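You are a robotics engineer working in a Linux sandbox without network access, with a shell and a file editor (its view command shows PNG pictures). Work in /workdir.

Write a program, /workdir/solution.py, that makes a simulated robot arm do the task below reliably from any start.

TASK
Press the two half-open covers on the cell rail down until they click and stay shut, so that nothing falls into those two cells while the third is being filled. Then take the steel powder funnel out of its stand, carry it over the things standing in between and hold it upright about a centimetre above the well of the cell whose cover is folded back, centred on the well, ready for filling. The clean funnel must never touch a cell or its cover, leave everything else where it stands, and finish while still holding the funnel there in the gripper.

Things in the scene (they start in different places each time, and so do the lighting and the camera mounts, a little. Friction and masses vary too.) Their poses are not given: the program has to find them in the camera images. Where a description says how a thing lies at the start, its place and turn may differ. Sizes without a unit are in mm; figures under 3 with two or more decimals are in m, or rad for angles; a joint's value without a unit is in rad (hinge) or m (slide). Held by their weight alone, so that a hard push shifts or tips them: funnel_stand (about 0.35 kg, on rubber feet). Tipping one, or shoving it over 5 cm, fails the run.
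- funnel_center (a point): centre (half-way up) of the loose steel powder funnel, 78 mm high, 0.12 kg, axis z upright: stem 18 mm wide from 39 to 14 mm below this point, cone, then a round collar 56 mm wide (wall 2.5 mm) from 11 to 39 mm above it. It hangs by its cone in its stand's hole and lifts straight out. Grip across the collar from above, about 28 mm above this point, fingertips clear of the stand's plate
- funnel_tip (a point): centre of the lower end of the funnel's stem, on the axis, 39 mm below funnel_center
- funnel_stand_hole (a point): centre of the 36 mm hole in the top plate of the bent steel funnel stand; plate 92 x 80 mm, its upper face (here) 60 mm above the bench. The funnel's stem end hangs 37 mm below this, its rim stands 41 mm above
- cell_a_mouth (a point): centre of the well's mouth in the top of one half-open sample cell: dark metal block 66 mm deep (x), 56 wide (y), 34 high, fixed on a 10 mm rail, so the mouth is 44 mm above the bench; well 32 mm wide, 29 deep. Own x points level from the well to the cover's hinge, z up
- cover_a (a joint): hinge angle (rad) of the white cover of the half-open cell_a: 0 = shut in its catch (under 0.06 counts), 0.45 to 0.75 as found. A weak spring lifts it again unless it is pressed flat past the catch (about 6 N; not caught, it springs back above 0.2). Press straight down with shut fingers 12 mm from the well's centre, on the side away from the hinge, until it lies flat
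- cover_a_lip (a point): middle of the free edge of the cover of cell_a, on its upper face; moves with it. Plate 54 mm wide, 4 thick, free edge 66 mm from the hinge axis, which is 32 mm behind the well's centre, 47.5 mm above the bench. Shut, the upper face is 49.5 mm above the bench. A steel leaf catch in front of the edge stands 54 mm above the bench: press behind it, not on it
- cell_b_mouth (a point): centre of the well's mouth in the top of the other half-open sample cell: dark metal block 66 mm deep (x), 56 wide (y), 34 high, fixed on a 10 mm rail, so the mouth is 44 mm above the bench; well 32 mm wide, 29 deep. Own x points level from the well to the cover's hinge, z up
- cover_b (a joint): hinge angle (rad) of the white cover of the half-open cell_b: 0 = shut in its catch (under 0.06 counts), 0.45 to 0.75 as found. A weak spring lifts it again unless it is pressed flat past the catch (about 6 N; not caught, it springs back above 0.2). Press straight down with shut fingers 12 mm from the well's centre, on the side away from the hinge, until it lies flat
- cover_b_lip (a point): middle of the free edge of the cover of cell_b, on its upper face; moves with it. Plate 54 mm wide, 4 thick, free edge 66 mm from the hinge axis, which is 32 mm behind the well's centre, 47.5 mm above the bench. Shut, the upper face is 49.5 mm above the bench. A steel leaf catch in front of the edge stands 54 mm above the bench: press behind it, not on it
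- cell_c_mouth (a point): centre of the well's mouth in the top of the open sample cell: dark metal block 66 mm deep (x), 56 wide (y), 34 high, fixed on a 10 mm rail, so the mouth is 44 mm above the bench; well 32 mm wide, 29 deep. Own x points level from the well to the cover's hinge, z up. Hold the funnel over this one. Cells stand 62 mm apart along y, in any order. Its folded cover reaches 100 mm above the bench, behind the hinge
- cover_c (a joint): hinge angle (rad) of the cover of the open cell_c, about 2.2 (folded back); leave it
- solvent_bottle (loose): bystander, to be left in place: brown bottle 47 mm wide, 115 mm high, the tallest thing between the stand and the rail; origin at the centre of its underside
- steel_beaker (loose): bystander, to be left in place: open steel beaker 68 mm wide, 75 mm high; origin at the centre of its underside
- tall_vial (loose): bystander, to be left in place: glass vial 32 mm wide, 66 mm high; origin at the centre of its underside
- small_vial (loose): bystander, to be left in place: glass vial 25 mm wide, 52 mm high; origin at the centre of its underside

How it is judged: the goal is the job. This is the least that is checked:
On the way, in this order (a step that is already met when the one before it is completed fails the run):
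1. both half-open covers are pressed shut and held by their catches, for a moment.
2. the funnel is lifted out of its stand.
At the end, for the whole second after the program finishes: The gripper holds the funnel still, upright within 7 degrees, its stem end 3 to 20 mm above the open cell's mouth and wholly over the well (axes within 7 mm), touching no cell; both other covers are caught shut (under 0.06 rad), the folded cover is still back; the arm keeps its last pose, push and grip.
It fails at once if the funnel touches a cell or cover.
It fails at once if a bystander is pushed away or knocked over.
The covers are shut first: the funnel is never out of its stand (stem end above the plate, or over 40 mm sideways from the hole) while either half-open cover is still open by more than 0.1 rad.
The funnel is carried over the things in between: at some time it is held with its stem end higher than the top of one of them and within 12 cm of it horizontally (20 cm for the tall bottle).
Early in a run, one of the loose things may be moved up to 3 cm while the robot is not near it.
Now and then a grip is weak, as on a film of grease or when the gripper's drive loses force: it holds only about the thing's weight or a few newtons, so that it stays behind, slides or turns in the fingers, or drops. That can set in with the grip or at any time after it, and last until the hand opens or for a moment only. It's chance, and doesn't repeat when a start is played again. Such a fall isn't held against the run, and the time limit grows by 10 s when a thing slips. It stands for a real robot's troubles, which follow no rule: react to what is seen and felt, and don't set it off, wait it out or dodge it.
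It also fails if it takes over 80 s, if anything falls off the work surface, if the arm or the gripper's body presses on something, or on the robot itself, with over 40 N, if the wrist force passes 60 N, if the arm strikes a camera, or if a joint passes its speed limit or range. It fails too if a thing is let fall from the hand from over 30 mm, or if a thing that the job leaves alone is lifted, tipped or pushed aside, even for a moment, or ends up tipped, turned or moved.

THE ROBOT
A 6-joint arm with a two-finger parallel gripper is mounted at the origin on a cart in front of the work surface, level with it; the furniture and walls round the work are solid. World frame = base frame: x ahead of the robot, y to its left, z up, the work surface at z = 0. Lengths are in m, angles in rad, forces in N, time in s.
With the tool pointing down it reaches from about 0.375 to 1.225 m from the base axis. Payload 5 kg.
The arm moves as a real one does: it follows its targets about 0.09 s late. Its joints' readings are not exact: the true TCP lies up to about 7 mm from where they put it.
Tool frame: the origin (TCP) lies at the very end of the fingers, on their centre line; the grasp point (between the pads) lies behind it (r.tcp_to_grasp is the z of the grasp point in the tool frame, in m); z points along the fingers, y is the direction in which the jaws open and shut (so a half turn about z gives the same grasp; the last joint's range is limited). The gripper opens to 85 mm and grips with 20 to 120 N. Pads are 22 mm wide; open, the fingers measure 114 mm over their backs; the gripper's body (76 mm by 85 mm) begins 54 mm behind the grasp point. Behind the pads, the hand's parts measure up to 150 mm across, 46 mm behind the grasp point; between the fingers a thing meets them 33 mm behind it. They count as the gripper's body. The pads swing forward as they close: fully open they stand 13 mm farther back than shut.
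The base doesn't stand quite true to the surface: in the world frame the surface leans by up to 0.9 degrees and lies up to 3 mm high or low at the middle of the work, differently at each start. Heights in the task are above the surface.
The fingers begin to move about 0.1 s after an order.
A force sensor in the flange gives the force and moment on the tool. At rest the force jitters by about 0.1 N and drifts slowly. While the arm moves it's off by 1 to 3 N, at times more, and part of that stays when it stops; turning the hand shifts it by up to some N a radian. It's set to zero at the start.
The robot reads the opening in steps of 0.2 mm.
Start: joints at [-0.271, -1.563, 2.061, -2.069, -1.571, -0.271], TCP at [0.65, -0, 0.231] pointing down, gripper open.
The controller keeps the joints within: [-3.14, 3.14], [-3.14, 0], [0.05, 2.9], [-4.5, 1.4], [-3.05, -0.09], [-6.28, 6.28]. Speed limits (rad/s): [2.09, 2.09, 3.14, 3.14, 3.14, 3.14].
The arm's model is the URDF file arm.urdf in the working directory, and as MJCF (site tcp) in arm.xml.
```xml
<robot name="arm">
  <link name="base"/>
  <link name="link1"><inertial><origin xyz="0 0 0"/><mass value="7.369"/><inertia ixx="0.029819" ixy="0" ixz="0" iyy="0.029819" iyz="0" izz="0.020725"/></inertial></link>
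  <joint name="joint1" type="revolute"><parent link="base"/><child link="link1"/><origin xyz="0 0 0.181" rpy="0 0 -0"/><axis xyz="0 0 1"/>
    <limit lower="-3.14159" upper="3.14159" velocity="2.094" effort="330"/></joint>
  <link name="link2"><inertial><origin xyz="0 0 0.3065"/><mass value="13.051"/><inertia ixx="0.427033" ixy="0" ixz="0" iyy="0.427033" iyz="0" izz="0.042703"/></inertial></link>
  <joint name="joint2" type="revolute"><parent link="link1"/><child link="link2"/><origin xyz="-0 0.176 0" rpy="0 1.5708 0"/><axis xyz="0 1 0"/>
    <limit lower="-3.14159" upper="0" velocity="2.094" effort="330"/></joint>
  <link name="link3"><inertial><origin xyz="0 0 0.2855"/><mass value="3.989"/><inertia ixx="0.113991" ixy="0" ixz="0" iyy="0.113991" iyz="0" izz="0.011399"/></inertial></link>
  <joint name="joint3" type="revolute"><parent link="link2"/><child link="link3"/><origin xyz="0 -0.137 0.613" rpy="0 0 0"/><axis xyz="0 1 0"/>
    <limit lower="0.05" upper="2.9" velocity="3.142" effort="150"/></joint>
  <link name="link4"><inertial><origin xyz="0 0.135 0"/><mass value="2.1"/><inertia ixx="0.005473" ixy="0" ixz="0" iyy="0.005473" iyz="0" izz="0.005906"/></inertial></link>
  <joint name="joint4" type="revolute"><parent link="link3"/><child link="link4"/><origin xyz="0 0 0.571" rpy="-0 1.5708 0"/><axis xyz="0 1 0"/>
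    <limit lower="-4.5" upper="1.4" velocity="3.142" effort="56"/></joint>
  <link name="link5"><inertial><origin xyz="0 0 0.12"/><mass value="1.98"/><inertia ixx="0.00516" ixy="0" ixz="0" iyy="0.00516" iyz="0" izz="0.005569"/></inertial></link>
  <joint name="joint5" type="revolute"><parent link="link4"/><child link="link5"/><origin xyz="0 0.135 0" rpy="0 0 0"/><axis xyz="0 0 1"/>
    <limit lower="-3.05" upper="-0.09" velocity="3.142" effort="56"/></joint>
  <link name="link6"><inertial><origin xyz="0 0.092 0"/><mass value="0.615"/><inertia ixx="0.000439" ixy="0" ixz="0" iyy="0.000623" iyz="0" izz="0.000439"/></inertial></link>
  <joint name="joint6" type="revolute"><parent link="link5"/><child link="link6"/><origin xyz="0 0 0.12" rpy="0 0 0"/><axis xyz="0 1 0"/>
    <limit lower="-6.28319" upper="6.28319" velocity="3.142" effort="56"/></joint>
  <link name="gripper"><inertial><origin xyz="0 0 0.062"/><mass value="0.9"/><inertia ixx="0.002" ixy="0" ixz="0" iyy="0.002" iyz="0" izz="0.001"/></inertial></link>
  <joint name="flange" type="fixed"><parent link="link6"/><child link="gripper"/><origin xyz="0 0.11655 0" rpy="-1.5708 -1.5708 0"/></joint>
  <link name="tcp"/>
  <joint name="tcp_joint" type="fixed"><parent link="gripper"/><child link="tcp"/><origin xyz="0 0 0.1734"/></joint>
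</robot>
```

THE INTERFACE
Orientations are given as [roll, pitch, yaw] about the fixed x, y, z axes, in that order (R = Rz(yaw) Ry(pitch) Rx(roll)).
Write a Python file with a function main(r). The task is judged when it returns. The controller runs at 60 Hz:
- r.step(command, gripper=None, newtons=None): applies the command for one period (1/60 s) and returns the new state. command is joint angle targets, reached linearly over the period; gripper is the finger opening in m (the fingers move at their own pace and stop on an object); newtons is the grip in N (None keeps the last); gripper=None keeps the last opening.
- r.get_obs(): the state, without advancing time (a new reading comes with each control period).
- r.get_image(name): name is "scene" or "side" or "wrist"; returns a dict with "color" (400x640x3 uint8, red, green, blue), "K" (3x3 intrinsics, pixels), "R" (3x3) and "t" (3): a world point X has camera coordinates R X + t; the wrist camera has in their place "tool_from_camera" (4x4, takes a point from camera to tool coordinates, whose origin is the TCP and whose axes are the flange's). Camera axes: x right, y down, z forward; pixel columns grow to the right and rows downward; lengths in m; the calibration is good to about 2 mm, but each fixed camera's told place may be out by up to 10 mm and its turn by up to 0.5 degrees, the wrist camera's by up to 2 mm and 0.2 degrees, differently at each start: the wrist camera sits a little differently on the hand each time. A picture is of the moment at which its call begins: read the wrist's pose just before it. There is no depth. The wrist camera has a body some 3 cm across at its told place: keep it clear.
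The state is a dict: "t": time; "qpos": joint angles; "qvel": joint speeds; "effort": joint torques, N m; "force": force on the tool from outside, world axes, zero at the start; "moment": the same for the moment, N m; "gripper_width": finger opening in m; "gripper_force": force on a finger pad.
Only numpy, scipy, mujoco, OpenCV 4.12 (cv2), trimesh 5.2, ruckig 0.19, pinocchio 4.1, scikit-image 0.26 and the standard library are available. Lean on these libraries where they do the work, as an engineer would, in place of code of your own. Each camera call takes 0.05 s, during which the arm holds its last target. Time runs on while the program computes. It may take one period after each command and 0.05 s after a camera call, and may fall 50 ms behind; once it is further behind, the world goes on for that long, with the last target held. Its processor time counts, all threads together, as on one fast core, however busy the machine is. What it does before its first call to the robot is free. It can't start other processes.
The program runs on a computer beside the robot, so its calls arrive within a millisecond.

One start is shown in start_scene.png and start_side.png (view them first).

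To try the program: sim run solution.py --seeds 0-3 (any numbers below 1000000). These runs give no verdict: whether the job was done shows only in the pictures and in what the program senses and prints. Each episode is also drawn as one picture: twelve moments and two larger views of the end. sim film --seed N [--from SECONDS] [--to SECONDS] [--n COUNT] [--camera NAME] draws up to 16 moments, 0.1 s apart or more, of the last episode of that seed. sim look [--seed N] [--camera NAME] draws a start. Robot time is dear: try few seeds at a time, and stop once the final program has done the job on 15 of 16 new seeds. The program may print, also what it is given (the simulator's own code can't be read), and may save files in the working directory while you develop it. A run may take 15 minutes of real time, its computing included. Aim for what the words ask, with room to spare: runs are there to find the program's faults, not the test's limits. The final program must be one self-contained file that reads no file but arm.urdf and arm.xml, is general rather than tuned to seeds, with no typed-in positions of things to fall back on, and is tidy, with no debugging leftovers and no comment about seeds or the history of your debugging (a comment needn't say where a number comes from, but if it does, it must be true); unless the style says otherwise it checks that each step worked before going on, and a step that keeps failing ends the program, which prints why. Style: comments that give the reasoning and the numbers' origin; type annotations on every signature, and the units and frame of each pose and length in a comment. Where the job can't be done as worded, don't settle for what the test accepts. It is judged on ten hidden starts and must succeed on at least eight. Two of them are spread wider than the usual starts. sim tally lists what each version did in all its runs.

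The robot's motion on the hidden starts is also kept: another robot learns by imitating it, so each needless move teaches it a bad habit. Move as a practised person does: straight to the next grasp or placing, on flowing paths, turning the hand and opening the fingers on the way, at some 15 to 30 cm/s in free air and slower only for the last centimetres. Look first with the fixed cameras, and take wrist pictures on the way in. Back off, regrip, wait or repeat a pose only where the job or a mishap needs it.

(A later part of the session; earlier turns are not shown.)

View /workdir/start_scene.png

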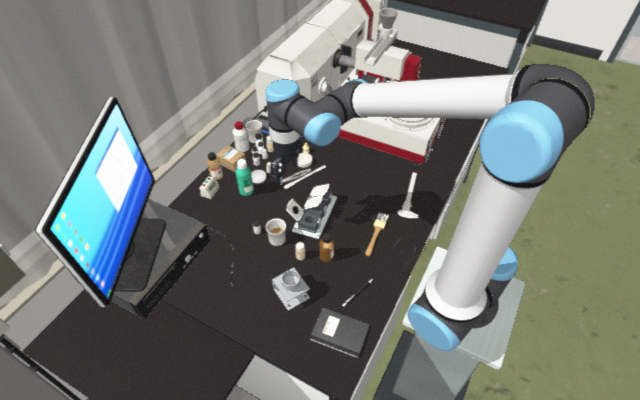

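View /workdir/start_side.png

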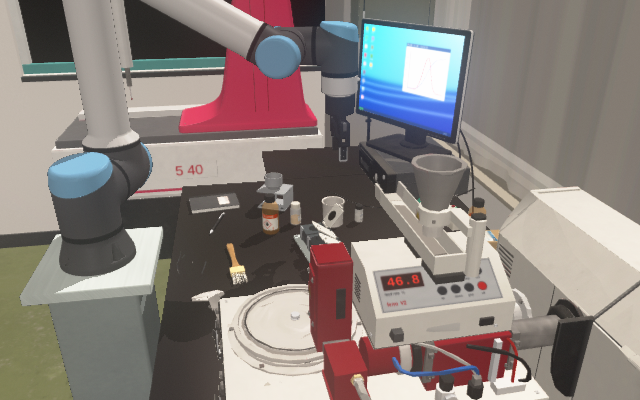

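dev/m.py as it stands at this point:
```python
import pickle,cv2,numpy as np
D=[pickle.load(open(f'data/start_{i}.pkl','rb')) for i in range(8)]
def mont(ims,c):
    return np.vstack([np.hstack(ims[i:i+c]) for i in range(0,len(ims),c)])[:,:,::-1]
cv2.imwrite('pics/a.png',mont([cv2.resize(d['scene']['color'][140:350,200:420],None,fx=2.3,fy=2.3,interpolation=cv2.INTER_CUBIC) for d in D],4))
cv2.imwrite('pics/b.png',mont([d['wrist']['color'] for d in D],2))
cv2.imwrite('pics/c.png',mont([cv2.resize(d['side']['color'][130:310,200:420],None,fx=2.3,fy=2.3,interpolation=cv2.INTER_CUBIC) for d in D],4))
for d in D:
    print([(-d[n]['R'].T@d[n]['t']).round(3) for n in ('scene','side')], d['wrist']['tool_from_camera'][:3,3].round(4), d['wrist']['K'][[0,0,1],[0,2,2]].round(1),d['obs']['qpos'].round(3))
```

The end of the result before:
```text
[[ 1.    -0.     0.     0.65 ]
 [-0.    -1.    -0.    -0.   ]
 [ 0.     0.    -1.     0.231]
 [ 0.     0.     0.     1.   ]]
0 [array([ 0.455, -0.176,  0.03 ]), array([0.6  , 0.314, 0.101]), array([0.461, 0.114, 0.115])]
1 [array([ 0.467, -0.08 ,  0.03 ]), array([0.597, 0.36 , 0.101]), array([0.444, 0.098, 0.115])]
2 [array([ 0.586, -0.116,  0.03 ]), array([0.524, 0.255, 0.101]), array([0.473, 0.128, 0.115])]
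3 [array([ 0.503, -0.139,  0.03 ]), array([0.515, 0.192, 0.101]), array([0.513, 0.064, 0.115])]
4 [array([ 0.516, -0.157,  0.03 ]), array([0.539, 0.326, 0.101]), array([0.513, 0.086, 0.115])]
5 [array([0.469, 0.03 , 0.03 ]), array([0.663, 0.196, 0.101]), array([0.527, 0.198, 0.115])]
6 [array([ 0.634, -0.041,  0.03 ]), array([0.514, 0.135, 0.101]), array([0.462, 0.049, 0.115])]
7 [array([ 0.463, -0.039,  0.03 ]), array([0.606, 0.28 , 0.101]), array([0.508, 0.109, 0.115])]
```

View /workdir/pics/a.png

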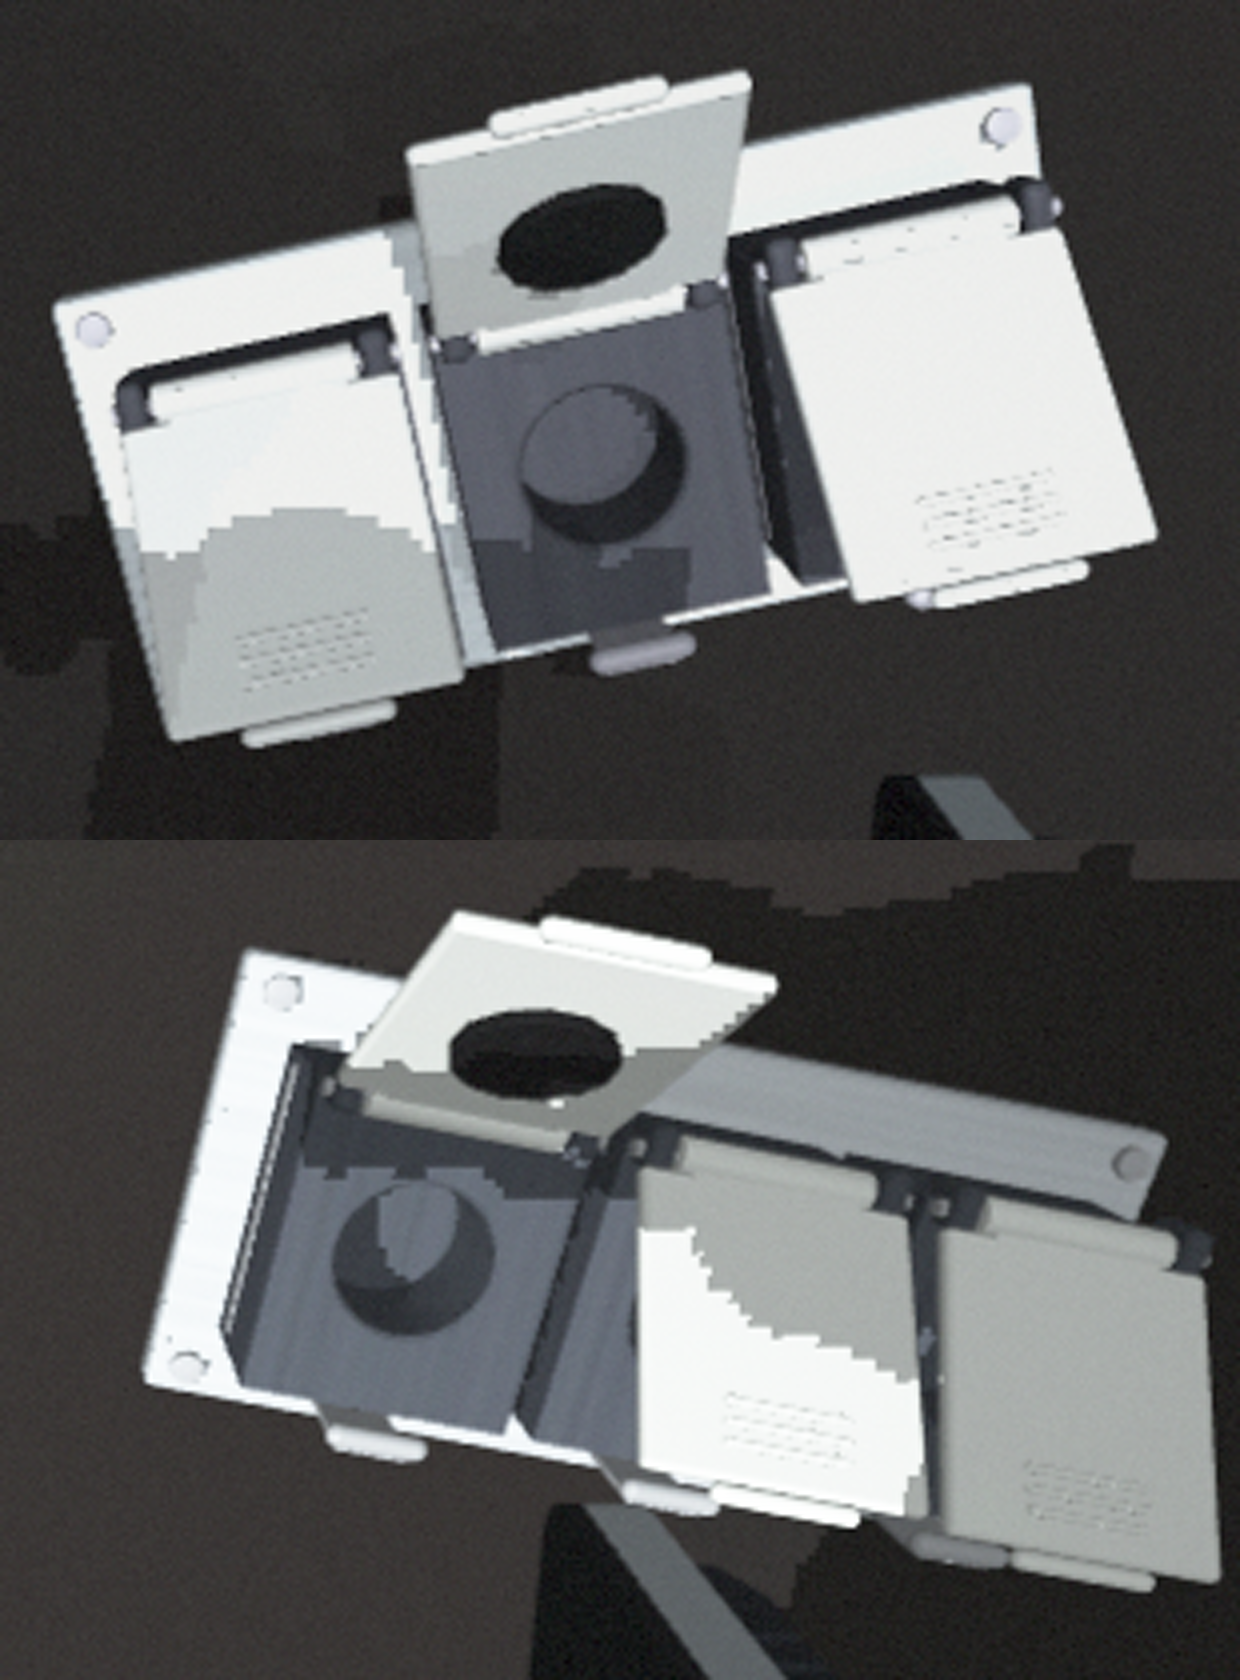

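```bash
cd /workdir; cat > dev/m3.py <<'E'
import pickle,cv2,numpy as np, mujoco
np.set_printoptions(precision=4,suppress=True)
D=[pickle.load(open(f'data/start_{i}.pkl','rb')) for i in range(8)]
m=mujoco.MjModel.from_xml_path('arm.xml');dd=mujoco.MjData(m)
def bp(d,u,v,z):
    dd.qpos[:]=d['obs']['qpos'];mujoco.mj_kinematics(m,dd)
    T=np.eye(4);T[:3,:3]=dd.site_xmat[0].reshape(3,3);T[:3,3]=dd.site_xpos[0]
    C=T@d['wrist']['tool_from_camera'];w=C[:3,:3]@np.linalg.solve(d['wrist']['K'],[u,v,1]);o=C[:3,3]
    return o+w*(z-o[2])/w[2]
for k,off,pts in [(6,(250,80),[(603,463,.044),(55,301,.01),(1030,85,.01),(408,150,.101),(748,72,.101),(582,238,.073),(499,255,.073),(666,222,.073),(465,668,.01),(498,652,.044),(770,592,.044),(643,655,.054)]),(2,(330,110),[(413,417,.044),(245,110,.01),(1166,297,.01),(143,541,.01),(458,72,.101),(777,143,.101),(536,213,.073),(242,548,.044),(505,595,.044),(376,603,.054)])]:
    P=np.array([bp(D[k],off[0]+(u+.5)/4-.5,off[1]+(v+.5)/4-.5,z) for u,v,z in pts])
    ey=P[1]-P[2];ey/=np.linalg.norm(ey);ex=np.cross(ey,[0,0,1])
    print(k,P[0],np.arctan2(ex[1],ex[0]));print((P-P[0])@np.array([ex,ey]).T*1000)
E
python dev/m3.py
```

```text
6 [ 0.628  -0.0558  0.044 ] 0.21902375475191363
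[[   0.        0.    ]
 [  49.5896  103.3829]
 [  49.5896 -102.6553]
 [  74.1603   27.177 ]
 [  74.4261  -25.9225]
 [  49.863    -0.1443]
 [  50.0738   14.4352]
 [  49.4454  -14.7853]
 [ -51.3066   34.7593]
 [ -34.8088   27.6748]
 [ -33.9445  -28.2446]
 [ -37.4382    0.1047]]
2 [ 0.6127 -0.0825  0.044 ] -0.1981725651784797
[[   0.        0.    ]
 [  49.132    41.5656]
 [  49.132  -162.9158]
 [ -49.6422   40.9839]
 [  71.6364   26.1886]
 [  70.8259  -26.1345]
 [  48.6848   -2.0097]
 [ -34.0921   26.7711]
 [ -33.542   -28.7739]
 [ -36.5486    0.066 ]]
```

```bash
cd /workdir; cat > dev/vision.py <<'E'
from __future__ import annotations

from dataclasses import dataclass
from typing import Any, Callable, Iterable, NamedTuple, Sequence

import cv2
import mujoco
import numpy as np
import ruckig
from scipy.spatial.transform import Rotation

Array = np.ndarray
cv2.setNumThreads(1)

PITCH = 0.062
MOUTH_Z = 0.044
HINGE = np.array([0.032, 0.0, 0.0475])
COVER_LENGTH = 0.066
FOLDED = 2.2
HALF_OPEN = 0.6
RIM_Z=0.101
COLLAR_R=0.028
WHITE, GREY, DARK, BLACK = 1.0, 0.6, 0.2, 0.0

class Solid(NamedTuple):
    corners: Array
    tone: float
    layer: int
    sharp: bool = True

UNIT_BOX = np.array([[i, j, k] for i in (0, 1) for j in (0, 1) for k in (0, 1)], float)
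TURN = np.linspace(0, 2 * np.pi, 32, endpoint=False)
UNIT_CIRCLE = np.column_stack([np.cos(TURN), np.sin(TURN), np.zeros(32)])

def box(low, high):
    return np.asarray(low) + UNIT_BOX * np.subtract(high, low)

def circle(radius, z):
    return UNIT_CIRCLE * radius + [0, 0, z]

def rot_z(a):
    c, s = np.cos(a), np.sin(a)
    return np.array([[c, -s, 0], [s, c, 0], [0, 0, 1]])

def rot_y(a):
    c, s = np.cos(a), np.sin(a)
    return np.array([[c, 0, s], [0, 1, 0], [-s, 0, c]])

RAIL_PLATE = box((-0.05, -0.103, 0), (0.05, 0.103, 0.01))
BLOCK = box((-0.033, -0.028, 0.01), (0.033, 0.028, MOUTH_Z))
COVER = box((-COVER_LENGTH, -0.027, -0.002), (-0.003, 0.027, 0.002))
SEAL = circle(0.015, -0.003) - [0.032, 0, 0]
WELL = circle(0.016, MOUTH_Z)

def rail_model(p):
    R, origin = rot_z(p[3]).T, p[:3]
    solids = [Solid(RAIL_PLATE @ R + origin, WHITE, 0)]
    for slot, angle in enumerate(p[4:7]):
        shift = np.array([0, (slot - 1) * PITCH, 0])
        swing = rot_y(angle).T
        solids.append(Solid((BLOCK + shift) @ R + origin, DARK, 1))
        solids.append(Solid((COVER @ swing + HINGE + shift) @ R + origin, WHITE, 3))
        if angle > 1.5:
            solids.append(Solid((WELL + shift) @ R + origin, 0.1, 2))
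            solids.append(Solid((SEAL @ swing + HINGE + shift) @ R + origin, BLACK, 4))
    return solids

def stand_model(p):
    R = rot_z(p[3]).T
    return [Solid(box((-0.043, -0.043, 0), (0.043, 0.043, 0.06)) @ R + p[:3], WHITE, 0),
            Solid(np.vstack([circle(COLLAR_R, 0.073), circle(COLLAR_R, RIM_Z)]) + p[:3], WHITE, 1)]

def bottle_model(p):
    return [Solid(np.vstack([circle(0.0235, 0), circle(0.0235, 0.08), circle(0.012, 0.098)]) + p[:3], WHITE, 0)]

@dataclass
class View:
    colour: Array
    P: Array
    eye: Array
    def project(self, X):
        h = X @ self.P[:, :3].T + self.P[:, 3]
        return h[:, :2] / h[:, 2:]

def make_view(shot, world_from_tool=None):
    if world_from_tool is None:
        E = np.column_stack([shot["R"], shot["t"]])
    else:
        E = np.linalg.inv(world_from_tool @ shot["tool_from_camera"])[:3]
    return View(shot["color"], shot["K"] @ E, -E[:, :3].T @ E[:, 3])

def back_to_front(solids, eye):
    return sorted(range(len(solids)), key=lambda i: (solids[i].layer, -np.sum((solids[i].corners[[0,-1]].sum(0)/2 - eye) ** 2)))

def paint(solids, view, shape):
    ids = np.zeros(shape, np.uint8)
    for i in back_to_front(solids, view.eye):
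        px = np.clip(view.project(solids[i].corners) * 8,-1e5,1e5).round().astype(np.int32)
        cv2.fillConvexPoly(ids, cv2.convexHull(px), i + 1, cv2.LINE_8, 3)
    return ids

def top_view(view, centre, half, res):
    """plane z=centre[2]"""
    n = round(half / res)
    A = np.array([[res, 0, centre[0] - n * res], [0, res, centre[1] - n * res], [0, 0, centre[2]], [0, 0, 1]])
    H = view.P @ A
    return H, 2 * n + 1

def search(view, feature, model, guesses, reach, size, res, height):
    """guesses share xyz"""
    centre = guesses[0][:3] + [0, 0, height]
    H, n = top_view(view, centre, reach + size, res)
    flat = cv2.warpPerspective(feature, H, (n, n), flags=cv2.INTER_LINEAR | cv2.WARP_INVERSE_MAP)
    H, m = top_view(view, centre, size, res)
    above = View(view.colour, np.linalg.solve(H, view.P), view.eye)
    margin = cv2.getStructuringElement(cv2.MORPH_ELLIPSE, (2 * round(0.012 / res) + 1,) * 2)
    best = (-1.0, guesses[0])
    for guess in guesses:
        solids = model(guess)
        ids = paint(solids, above, (m, m))
        light = np.array([False] + [s.tone > 0.5 for s in solids])[ids]
        dark = (cv2.dilate(ids, margin) > 0) & ~light
        kernel = (light / light.sum() - dark / dark.sum()).astype(np.float32)
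        _, score, _, at = cv2.minMaxLoc(cv2.matchTemplate(flat, kernel, cv2.TM_CCORR))
        if score > best[0]:
            found = guess.copy()
            found[:2] += (np.array(at) - (n - m) / 2) * res
            best = (score, found)
    return best

def paleness(colour):
    g = colour.min(axis=2).astype(np.float32)
    bench = np.percentile(g[::4, ::4], 25)
    return np.clip((g - bench - 25) / 50, 0, 1)

def brownness(colour):
    r, g, b = cv2.split(colour.astype(np.float32))
    return np.clip(((r - b) / (r + 15) - 0.4) / 0.2, 0, 1) * (g > 0.35 * r) * (g<0.8*r)

def rail_guesses(at, yaws):
    return [np.array([*at, yaw, *np.roll([FOLDED, HALF_OPEN, HALF_OPEN], slot)]) for yaw in yaws for slot in range(3)]
E
cat > dev/t1.py <<'E'
import sys,pickle,time;sys.path.insert(0,'dev')
from vision import *
np.set_printoptions(precision=3,suppress=True)
ims=[]
for k in range(8):
    d=pickle.load(open(f'data/start_{k}.pkl','rb'));v=make_view(d['scene'])
    f=paleness(v.colour);fb=brownness(v.colour);t=time.process_time()
    tiles=[(x,y,0) for x in (.5,.8) for y in (-.45,-.15,.15,.45)]
    out=[]
    im=cv2.resize(v.colour,None,fx=2,fy=2)
    for model,ff,g,size,h in [(rail_model,f,lambda a:rail_guesses(a,np.arange(24)*np.pi/12),.16,.04),(stand_model,f,lambda a:[np.array([*a,y]) for y in np.arange(6)*np.pi/12],.12,.05),(bottle_model,fb,lambda a:[np.array(a,float)],.1,.05)]:
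        res=sorted([search(v,ff,model,g(a),.15,size,.005,h) for a in tiles],key=lambda r:-r[0])
        print(k,model.__name__,[(round(s,2),p[:2]) for s,p in res[:4]],res[0][1][3:],round(time.process_time()-t,2))
        for s in model(res[0][1]): cv2.polylines(im,[cv2.convexHull((v.project(s.corners)*2+.5).round().astype(np.int32))],True,(255,0,0))
    ims.append(im[280:700,400:860])
cv2.imwrite('pics/a.png',np.vstack([np.hstack(ims[:4]),np.hstack(ims[4:])])[:,:,::-1])
cv2.imwrite('pics/b.png',np.hstack([f,fb])*255)
E
python dev/t1.py
```

View /workdir/pics/a.png

```text
0 rail_model [(0.64, array([ 0.465, -0.2  ])), (0.46, array([0.42, 0.52])), (0.44, array([ 0.35 , -0.535])), (0.38, array([0.61, 0.3 ]))] [6.021 0.6   2.2   0.6  ] 0.52
0 stand_model [(0.66, array([0.605, 0.315])), (0.58, array([0.605, 0.3  ])), (0.39, array([ 0.715, -0.28 ])), (0.39, array([0.95 , 0.005]))] [0.785] 0.53
0 bottle_model [(0.1, array([0.46 , 0.115])), (0.07, array([ 0.35, -0.51])), (0.04, array([0.65 , 0.105])), (0.03, array([ 0.65, -0.47]))] [] 0.54
1 rail_model [(0.65, array([ 0.475, -0.105])), (0.48, array([0.585, 0.405])), (0.44, array([ 0.375, -0.535])), (0.35, array([ 0.65, -0.52]))] [0.  0.6 0.6 2.2] 0.52
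1 stand_model [(0.75, array([0.605, 0.365])), (0.51, array([ 0.47 , -0.155])), (0.42, array([0.61, 0.12])), (0.38, array([ 0.865, -0.145]))] [0.524] 0.53
1 bottle_model [(0.26, array([0.445, 0.095])), (0.03, array([ 0.35, -0.04])), (0.02, array([ 0.62 , -0.485])), (0.01, array([ 0.655, -0.49 ]))] [] 0.53
2 rail_model [(0.56, array([ 0.595, -0.125])), (0.46, array([0.425, 0.535])), (0.44, array([0.535, 0.3  ])), (0.43, array([ 0.36, -0.51]))] [6.021 0.6   0.6   2.2  ] 0.54
2 stand_model [(0.81, array([0.535, 0.255])), (0.58, array([0.415, 0.54 ])), (0.4, array([ 0.72 , -0.255])), (0.38, array([ 0.795, -0.435]))] [1.047] 0.55
2 bottle_model [(0.31, array([0.47, 0.13])), (0.05, array([0.65 , 0.105])), (0.02, array([ 0.35, -0.48])), (0.01, array([ 0.66, -0.44]))] [] 0.55
3 rail_model [(0.6, array([ 0.515, -0.16 ])), (0.44, array([ 0.37, -0.54])), (0.4, array([0.44, 0.54])), (0.4, array([0.52, 0.24]))] [0.  0.6 2.2 0.6] 0.52
3 stand_model [(0.66, array([0.525, 0.19 ])), (0.48, array([0.675, 0.1  ])), (0.43, array([0.425, 0.53 ])), (0.4, array([ 0.735, -0.285]))] [0.] 0.53
3 bottle_model [(0.21, array([0.52 , 0.055])), (0.04, array([0.545, 0.   ])), (0.04, array([0.685, 0.095])), (0.02, array([ 0.57 , -0.465]))] [] 0.53
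4 rail_model [(0.76, array([ 0.52 , -0.165])), (0.43, array([ 0.365, -0.555])), (0.42, array([0.555, 0.315])), (0.35, array([0.545, 0.3  ]))] [0.  0.6 0.6 2.2] 0.52
4 stand_model [(0.71, array([0.54, 0.33])), (0.49, array([ 0.51, -0.21])), (0.41, array([0.635, 0.1  ])), (0.37, array([0.65 , 0.085]))] [1.047] 0.53
4 bottle_model [(0.12, array([0.515, 0.08 ])), (0.07, array([ 0.355, -0.485])), (0.04, array([0.65 , 0.085])), (0.01, array([0.52, 0.  ]))] [] 0.54
5 rail_model [(0.53, array([0.475, 0.02 ])), (0.37, array([ 0.82 , -0.475])), (0.37, array([0.665, 0.2  ])), (0.34, array([ 0.465, -0.04 ]))] [6.021 0.6   2.2   0.6  ] 0.52
5 stand_model [(0.65, array([0.67, 0.19])), (0.5, array([0.65 , 0.205])), (0.37, array([0.35, 0.3 ])), (0.36, array([ 0.735, -0.29 ]))] [1.309] 0.53
5 bottle_model [(0.18, array([0.535, 0.195])), (0.03, array([ 0.65 , -0.065])), (0.03, array([ 0.66, -0.06])), (0.02, array([ 0.67, -0.49]))] [] 0.53
6 rail_model [(0.53, array([ 0.64, -0.06])), (0.5, array([ 0.65 , -0.065])), (0.49, array([0.44 , 0.525])), (0.47, array([0.52, 0.18]))] [0.262 0.6   2.2   0.6  ] 0.52
6 stand_model [(0.81, array([0.525, 0.135])), (0.6, array([0.435, 0.535])), (0.4, array([0.66, 0.14])), (0.37, array([ 0.875, -0.15 ]))] [1.309] 0.53
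6 bottle_model [(0.1, array([0.465, 0.045])), (0.07, array([0.48, 0.  ])), (0.05, array([ 0.37, -0.48])), (0.02, array([0.67 , 0.105]))] [] 0.53
7 rail_model [(0.46, array([ 0.47 , -0.065])), (0.36, array([ 0.35, -0.6 ])), (0.34, array([ 0.665, -0.22 ])), (0.33, array([ 0.81, -0.45]))] [0.  2.2 0.6 0.6] 0.52
7 stand_model [(0.52, array([0.615, 0.28 ])), (0.4, array([ 0.515, -0.125])), (0.38, array([ 0.715, -0.28 ])), (0.36, array([0.65 , 0.265]))] [1.047] 0.53
7 bottle_model [(0.16, array([0.51, 0.11])), (0.03, array([0.65 , 0.095])), (0.0, array([ 0.35 , -0.065])), (0.0, array([ 0.725, -0.035]))] [] 0.53
[ WARN:0@4.715] global loadsave.cpp:1063 imwrite_ Unsupported depth image for selected encoder is fallbacked to CV_8U.
```

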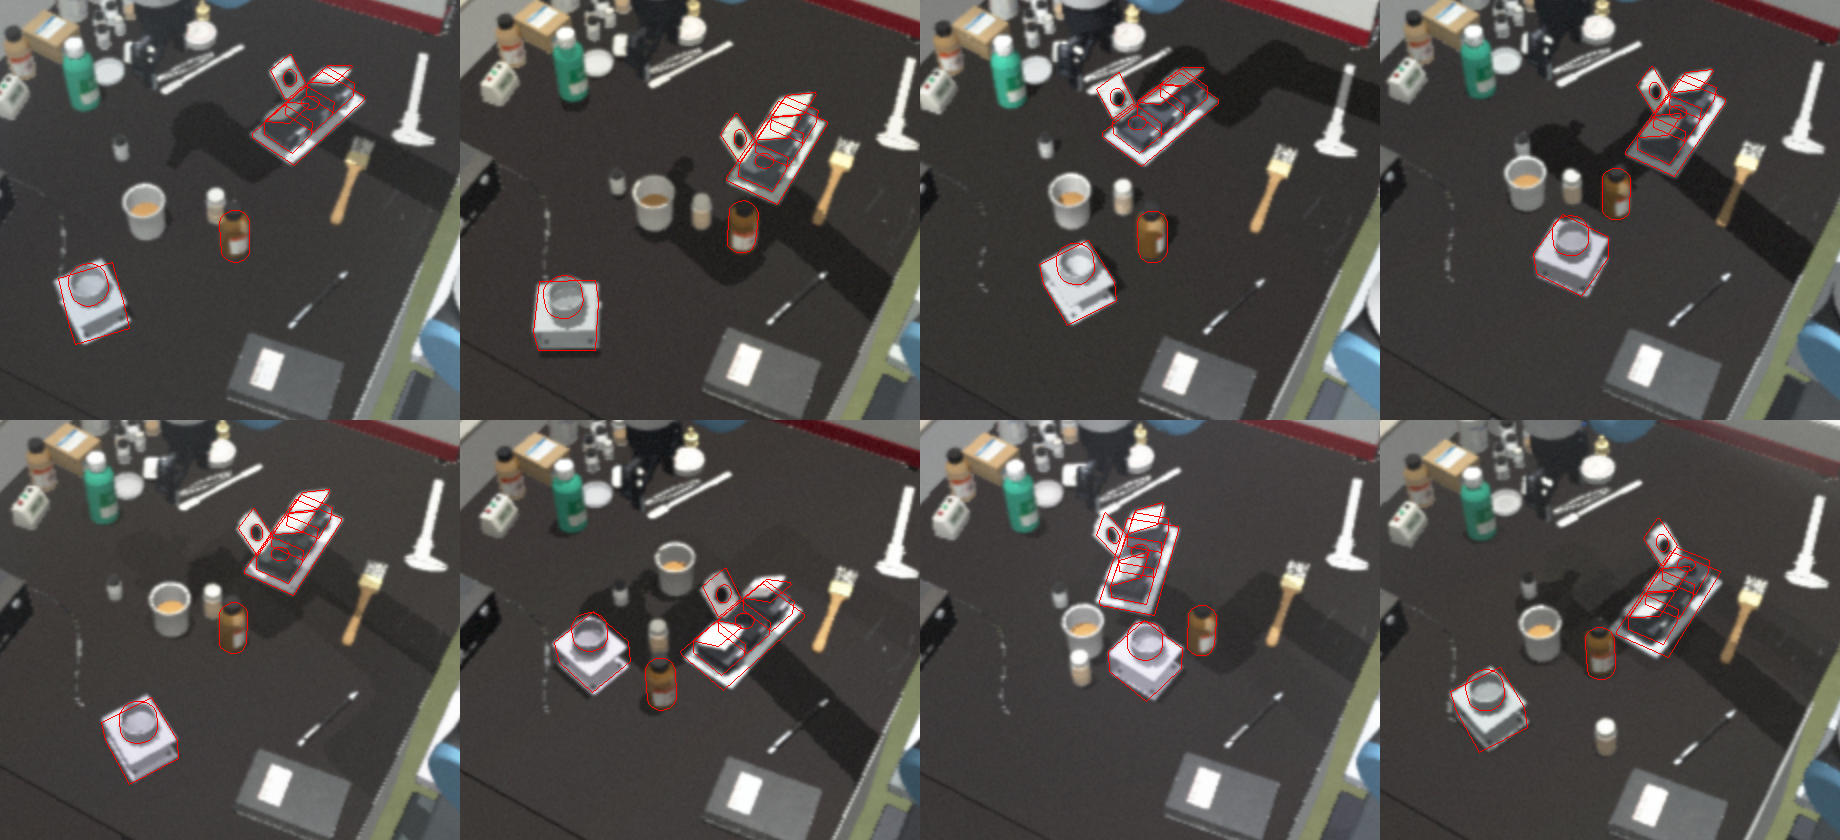

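```bash
cd /workdir; cat >> dev/vision.py <<'E'

class Outline(NamedTuple):
    a: Array
    b: Array
    share: Array
    normal: Array
    sign: Array
    owner: Array
    def pixels(self, view, solids):
        px = view.project(np.vstack([s.corners for s in solids]))
        return px[self.a] + self.share[:, None] * (px[self.b] - px[self.a])

def outline(view, solids, spacing, hidden=None):
    h, w = view.colour.shape[:2]
    ids = paint(solids, view, (h, w))
    px = view.project(np.vstack([s.corners for s in solids]))
    a, b, owner, first = [], [], [], 0
    for i, solid in enumerate(solids):
        count = len(solid.corners)
        hull = first + cv2.convexHull(px[first:first + count].astype(np.float32), returnPoints=False).ravel()
        a += [hull]; b += [np.roll(hull, -1)]; owner += [np.full(len(hull), i + 1)]
        first += count
    a, b, owner = map(np.concatenate, (a, b, owner))
    length = np.linalg.norm(px[b] - px[a], axis=1)
    ends = np.cumsum(length)
    along = np.arange(spacing / 2, ends[-1], spacing)
    k = np.searchsorted(ends, along)
    a, b, owner, share = a[k], b[k], owner[k], 1 - (ends[k] - along) / length[k]
    step = px[b] - px[a]
    normal = np.column_stack([step[:, 1], -step[:, 0]]) / length[k, None]
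    at = px[a] + share[:, None] * step
    keep = np.all((at > 4) & (at < [w - 5, h - 5]), axis=1)
    inside, outside = (ids[tuple(np.clip(at + d * normal, 0, [w - 1, h - 1]).round().astype(int).T[::-1])] for d in (-1.0, 2.0))
    tone = np.array([0.1] + [s.tone for s in solids])
    depth = np.concatenate([[-1], np.argsort(back_to_front(solids, view.eye))])
    contrast = tone[outside] - tone[owner]
    keep &= (inside == owner) & (depth[outside] < depth[owner]) & (np.abs(contrast) > 0.15)
    return Outline(*(v[keep] for v in (a, b, share, normal, np.sign(contrast), owner)))

def find_edges(grey, at, line, reach):
    offsets = np.arange(-reach - 2, reach + 3)
    grid = (at[:, None] + offsets[:, None] * line.normal[:, None]).astype(np.float32)
    profile = cv2.remap(grey, grid, None, cv2.INTER_LINEAR, borderMode=cv2.BORDER_REPLICATE)
    slope = (profile[:, 2:] - profile[:, :-2]) * line.sign[:, None]
    contrast = slope / (profile[:, 2:] + profile[:, :-2] + 30)
    peak = (slope[:, 1:-1] >= slope[:, :-2]) & (slope[:, 1:-1] >= slope[:, 2:])
    merit = np.clip(contrast[:, 1:-1], 0, 0.25) * peak * (1 - 0.5 * (offsets[2:-2] / (reach + 1)) ** 2)
    k = merit.argmax(axis=1); rows = np.arange(len(k))
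    l, m, r = slope[rows, k], slope[rows, k + 1], slope[rows, k + 2]
    shift = offsets[k + 2] + np.clip(0.5 * (r - l) / np.maximum(2 * m - l - r, 1e-3), -0.5, 0.5)
    return shift, merit[rows, k] > 0.04

def fit(view, grey, model, start, sigma, reaches, spacing):
    p, free = start.copy(), np.flatnonzero(sigma)
    sigma = np.asarray(sigma)[free]
    for reach in reaches:
        solids = model(p)
        line = outline(view, solids, spacing)
        if len(line.a) < 10:
            return 0.0, p
        at = line.pixels(view, solids)
        shift, seen = find_edges(grey, at, line, reach)
        J = np.column_stack([np.sum((line.pixels(view, model(p + 1e-4 * np.eye(len(p))[i])) - at) * line.normal, axis=1) / 1e-4 for i in free])
        step = np.zeros(len(free))
        for scale in np.geomspace(reach, max(0.5, reach / 6), 5):
            weight = seen / (1 + ((shift - J @ step) / scale) ** 2) ** 2
            step = np.linalg.solve(J.T @ (J * weight[:, None]) + np.diag(4 / sigma ** 2),
                                   J.T @ (weight * shift) + 4 * (start - p)[free] / sigma ** 2)
        p[free] += step
    return float(np.mean(seen & (np.abs(shift - J @ step) < 1.0))), p

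def draw(im, view, solids, z=2):
    line=outline(view,solids,3)
    for q,s in zip(line.pixels(view,solids),line.sign):
        cv2.circle(im,tuple(((q+.5)*z-.5).round().astype(int)),1 if z>2 else 0,(255,0,0) if s<0 else (0,255,0),-1)
E
cat > dev/t1.py <<'E'
import sys,pickle,time;sys.path.insert(0,'dev')
from vision import *
np.set_printoptions(precision=3,suppress=True)
ims=[]
for k in range(8):
    d=pickle.load(open(f'data/start_{k}.pkl','rb'));v=make_view(d['scene'])
    f=paleness(v.colour);t=time.process_time();grey=v.colour.mean(2).astype(np.float32)
    tiles=[(x,y,0) for x in (.5,.8) for y in (-.45,-.15,.15,.45)]
    im=cv2.resize(v.colour,None,fx=3,fy=3)
    for model,ff,g,size,h,sg in [(rail_model,f,lambda a:rail_guesses(a,np.arange(24)*np.pi/12),.16,.04,[.02,.02,0,.3,.1,.1,.1]),(stand_model,f,lambda a:[np.array([*a,y]) for y in np.arange(6)*np.pi/12],.12,.05,[.02,.02,0,.3])]:
        res=[search(v,ff,model,g(a),.15,size,.005,h) for a in tiles]
        res=sorted([(s,)+fit(v,grey,model,p,sg,(4,3,2),1.5) for s,p in res],key=lambda r:-r[0]*r[1])
        print(k,model.__name__,[(round(s,2),round(e,2),p[:2]) for s,e,p in res[:4]],res[0][2][3:],round(time.process_time()-t,2))
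        draw(im,v,model(res[0][2]),3)
    ims.append(im[450:1020,720:1200])
    b={0:(.46,.115),1:(.445,.095),4:(.515,.08),6:(.465,.045)}.get(k)
    if b: print([v.colour[tuple(v.project(np.array([[*b,z]]))[0,::-1].astype(int))] for z in (.02,.04,.06,.08,.09)])
cv2.imwrite('pics/a.png',np.vstack([np.hstack(ims[:4]),np.hstack(ims[4:])])[:,:,::-1])
E
python dev/t1.py
```

View /workdir/pics/a.png

```text
0 rail_model [(0.64, 0.91, array([ 0.467, -0.197])), (0.46, 0.24, array([0.428, 0.52 ])), (0.34, 0.29, array([ 0.77 , -0.292])), (0.34, 0.28, array([ 0.771, -0.292]))] [5.974 0.569 2.238 0.685] 0.94
0 stand_model [(0.66, 0.74, array([0.607, 0.315])), (0.58, 0.77, array([0.607, 0.314])), (0.35, 0.5, array([ 0.377, -0.601])), (0.39, 0.4, array([ 0.711, -0.29 ]))] [0.917] 0.99
[array([177, 177, 170], dtype=uint8), array([89, 66, 43], dtype=uint8), array([114,  87,  50], dtype=uint8), array([80, 67, 51], dtype=uint8), array([51, 49, 47], dtype=uint8)]
1 rail_model [(0.65, 0.84, array([ 0.476, -0.102])), (0.48, 0.24, array([0.586, 0.402])), (0.44, 0.26, array([ 0.374, -0.532])), (0.35, 0.31, array([ 0.883, -0.264]))] [0.029 0.599 0.647 2.202] 0.95
1 stand_model [(0.75, 0.71, array([0.607, 0.363])), (0.51, 0.42, array([ 0.47, -0.15])), (0.36, 0.48, array([ 0.4  , -0.598])), (0.38, 0.36, array([ 0.87 , -0.147]))] [0.514] 1.0
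[array([103,  60,  33], dtype=uint8), array([95, 70, 38], dtype=uint8), array([111,  78,  40], dtype=uint8), array([35, 33, 31], dtype=uint8), array([36, 37, 34], dtype=uint8)]
2 rail_model [(0.56, 0.82, array([ 0.594, -0.126])), (0.36, 0.38, array([ 0.778, -0.264])), (0.37, 0.29, array([ 0.748, -0.339])), (0.46, 0.23, array([0.431, 0.534]))] [6.065 0.552 0.64  2.217] 0.95
2 stand_model [(0.81, 0.73, array([0.534, 0.255])), (0.58, 0.6, array([0.418, 0.54 ])), (0.4, 0.43, array([ 0.717, -0.267])), (0.35, 0.47, array([ 0.389, -0.572]))] [1.028] 1.0
3 rail_model [(0.6, 0.89, array([ 0.513, -0.158])), (0.32, 0.37, array([ 0.797, -0.298])), (0.44, 0.26, array([ 0.371, -0.539])), (0.37, 0.3, array([ 0.665, -0.535]))] [0.013 0.63  2.148 0.567] 0.8
3 stand_model [(0.66, 0.68, array([0.522, 0.193])), (0.43, 0.45, array([0.425, 0.529])), (0.4, 0.43, array([ 0.734, -0.296])), (0.34, 0.48, array([ 0.4  , -0.605]))] [0.01] 0.83
4 rail_model [(0.76, 0.88, array([ 0.52 , -0.165])), (0.43, 0.27, array([ 0.366, -0.555])), (0.31, 0.31, array([ 0.78, -0.3 ])), (0.33, 0.25, array([ 0.773, -0.479]))] [-0.004  0.608  0.612  2.263] 0.58
4 stand_model [(0.71, 0.69, array([0.542, 0.328])), (0.49, 0.55, array([ 0.511, -0.198])), (0.34, 0.48, array([ 0.393, -0.62 ])), (0.36, 0.36, array([ 0.867, -0.161]))] [1.016] 0.61
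[array([105,  83,  65], dtype=uint8), array([103,  80,  53], dtype=uint8), array([157, 124,  81], dtype=uint8), array([45, 42, 40], dtype=uint8), array([43, 42, 41], dtype=uint8)]
5 rail_model [(0.53, 0.87, array([0.476, 0.018])), (0.34, 0.58, array([ 0.467, -0.042])), (0.37, 0.22, array([ 0.817, -0.472])), (0.37, 0.2, array([0.664, 0.199]))] [6.137 0.653 2.226 0.551] 0.58
5 stand_model [(0.65, 0.69, array([0.666, 0.196])), (0.5, 0.37, array([0.649, 0.201])), (0.37, 0.44, array([0.362, 0.302])), (0.24, 0.49, array([ 0.402, -0.609]))] [1.31] 0.61
6 rail_model [(0.53, 0.85, array([ 0.643, -0.058])), (0.5, 0.86, array([ 0.643, -0.058])), (0.32, 0.39, array([0.685, 0.002])), (0.43, 0.26, array([ 0.382, -0.548]))] [0.214 0.546 2.25  0.618] 0.6
6 stand_model [(0.81, 0.74, array([0.524, 0.134])), (0.6, 0.47, array([0.435, 0.532])), (0.35, 0.49, array([ 0.408, -0.612])), (0.37, 0.31, array([ 0.877, -0.157]))] [1.333] 0.64
[array([133,  89,  71], dtype=uint8), array([89, 67, 37], dtype=uint8), array([130,  96,  53], dtype=uint8), array([49, 49, 42], dtype=uint8), array([45, 47, 48], dtype=uint8)]
7 rail_model [(0.46, 0.9, array([ 0.472, -0.056])), (0.33, 0.2, array([ 0.808, -0.458])), (0.36, 0.18, array([ 0.357, -0.599])), (0.34, 0.19, array([ 0.662, -0.222]))] [-0.134  2.205  0.651  0.591] 0.63
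7 stand_model [(0.52, 0.73, array([0.613, 0.279])), (0.36, 0.45, array([0.642, 0.267])), (0.38, 0.41, array([ 0.712, -0.286])), (0.4, 0.32, array([ 0.526, -0.116]))] [1.179] 0.67
```

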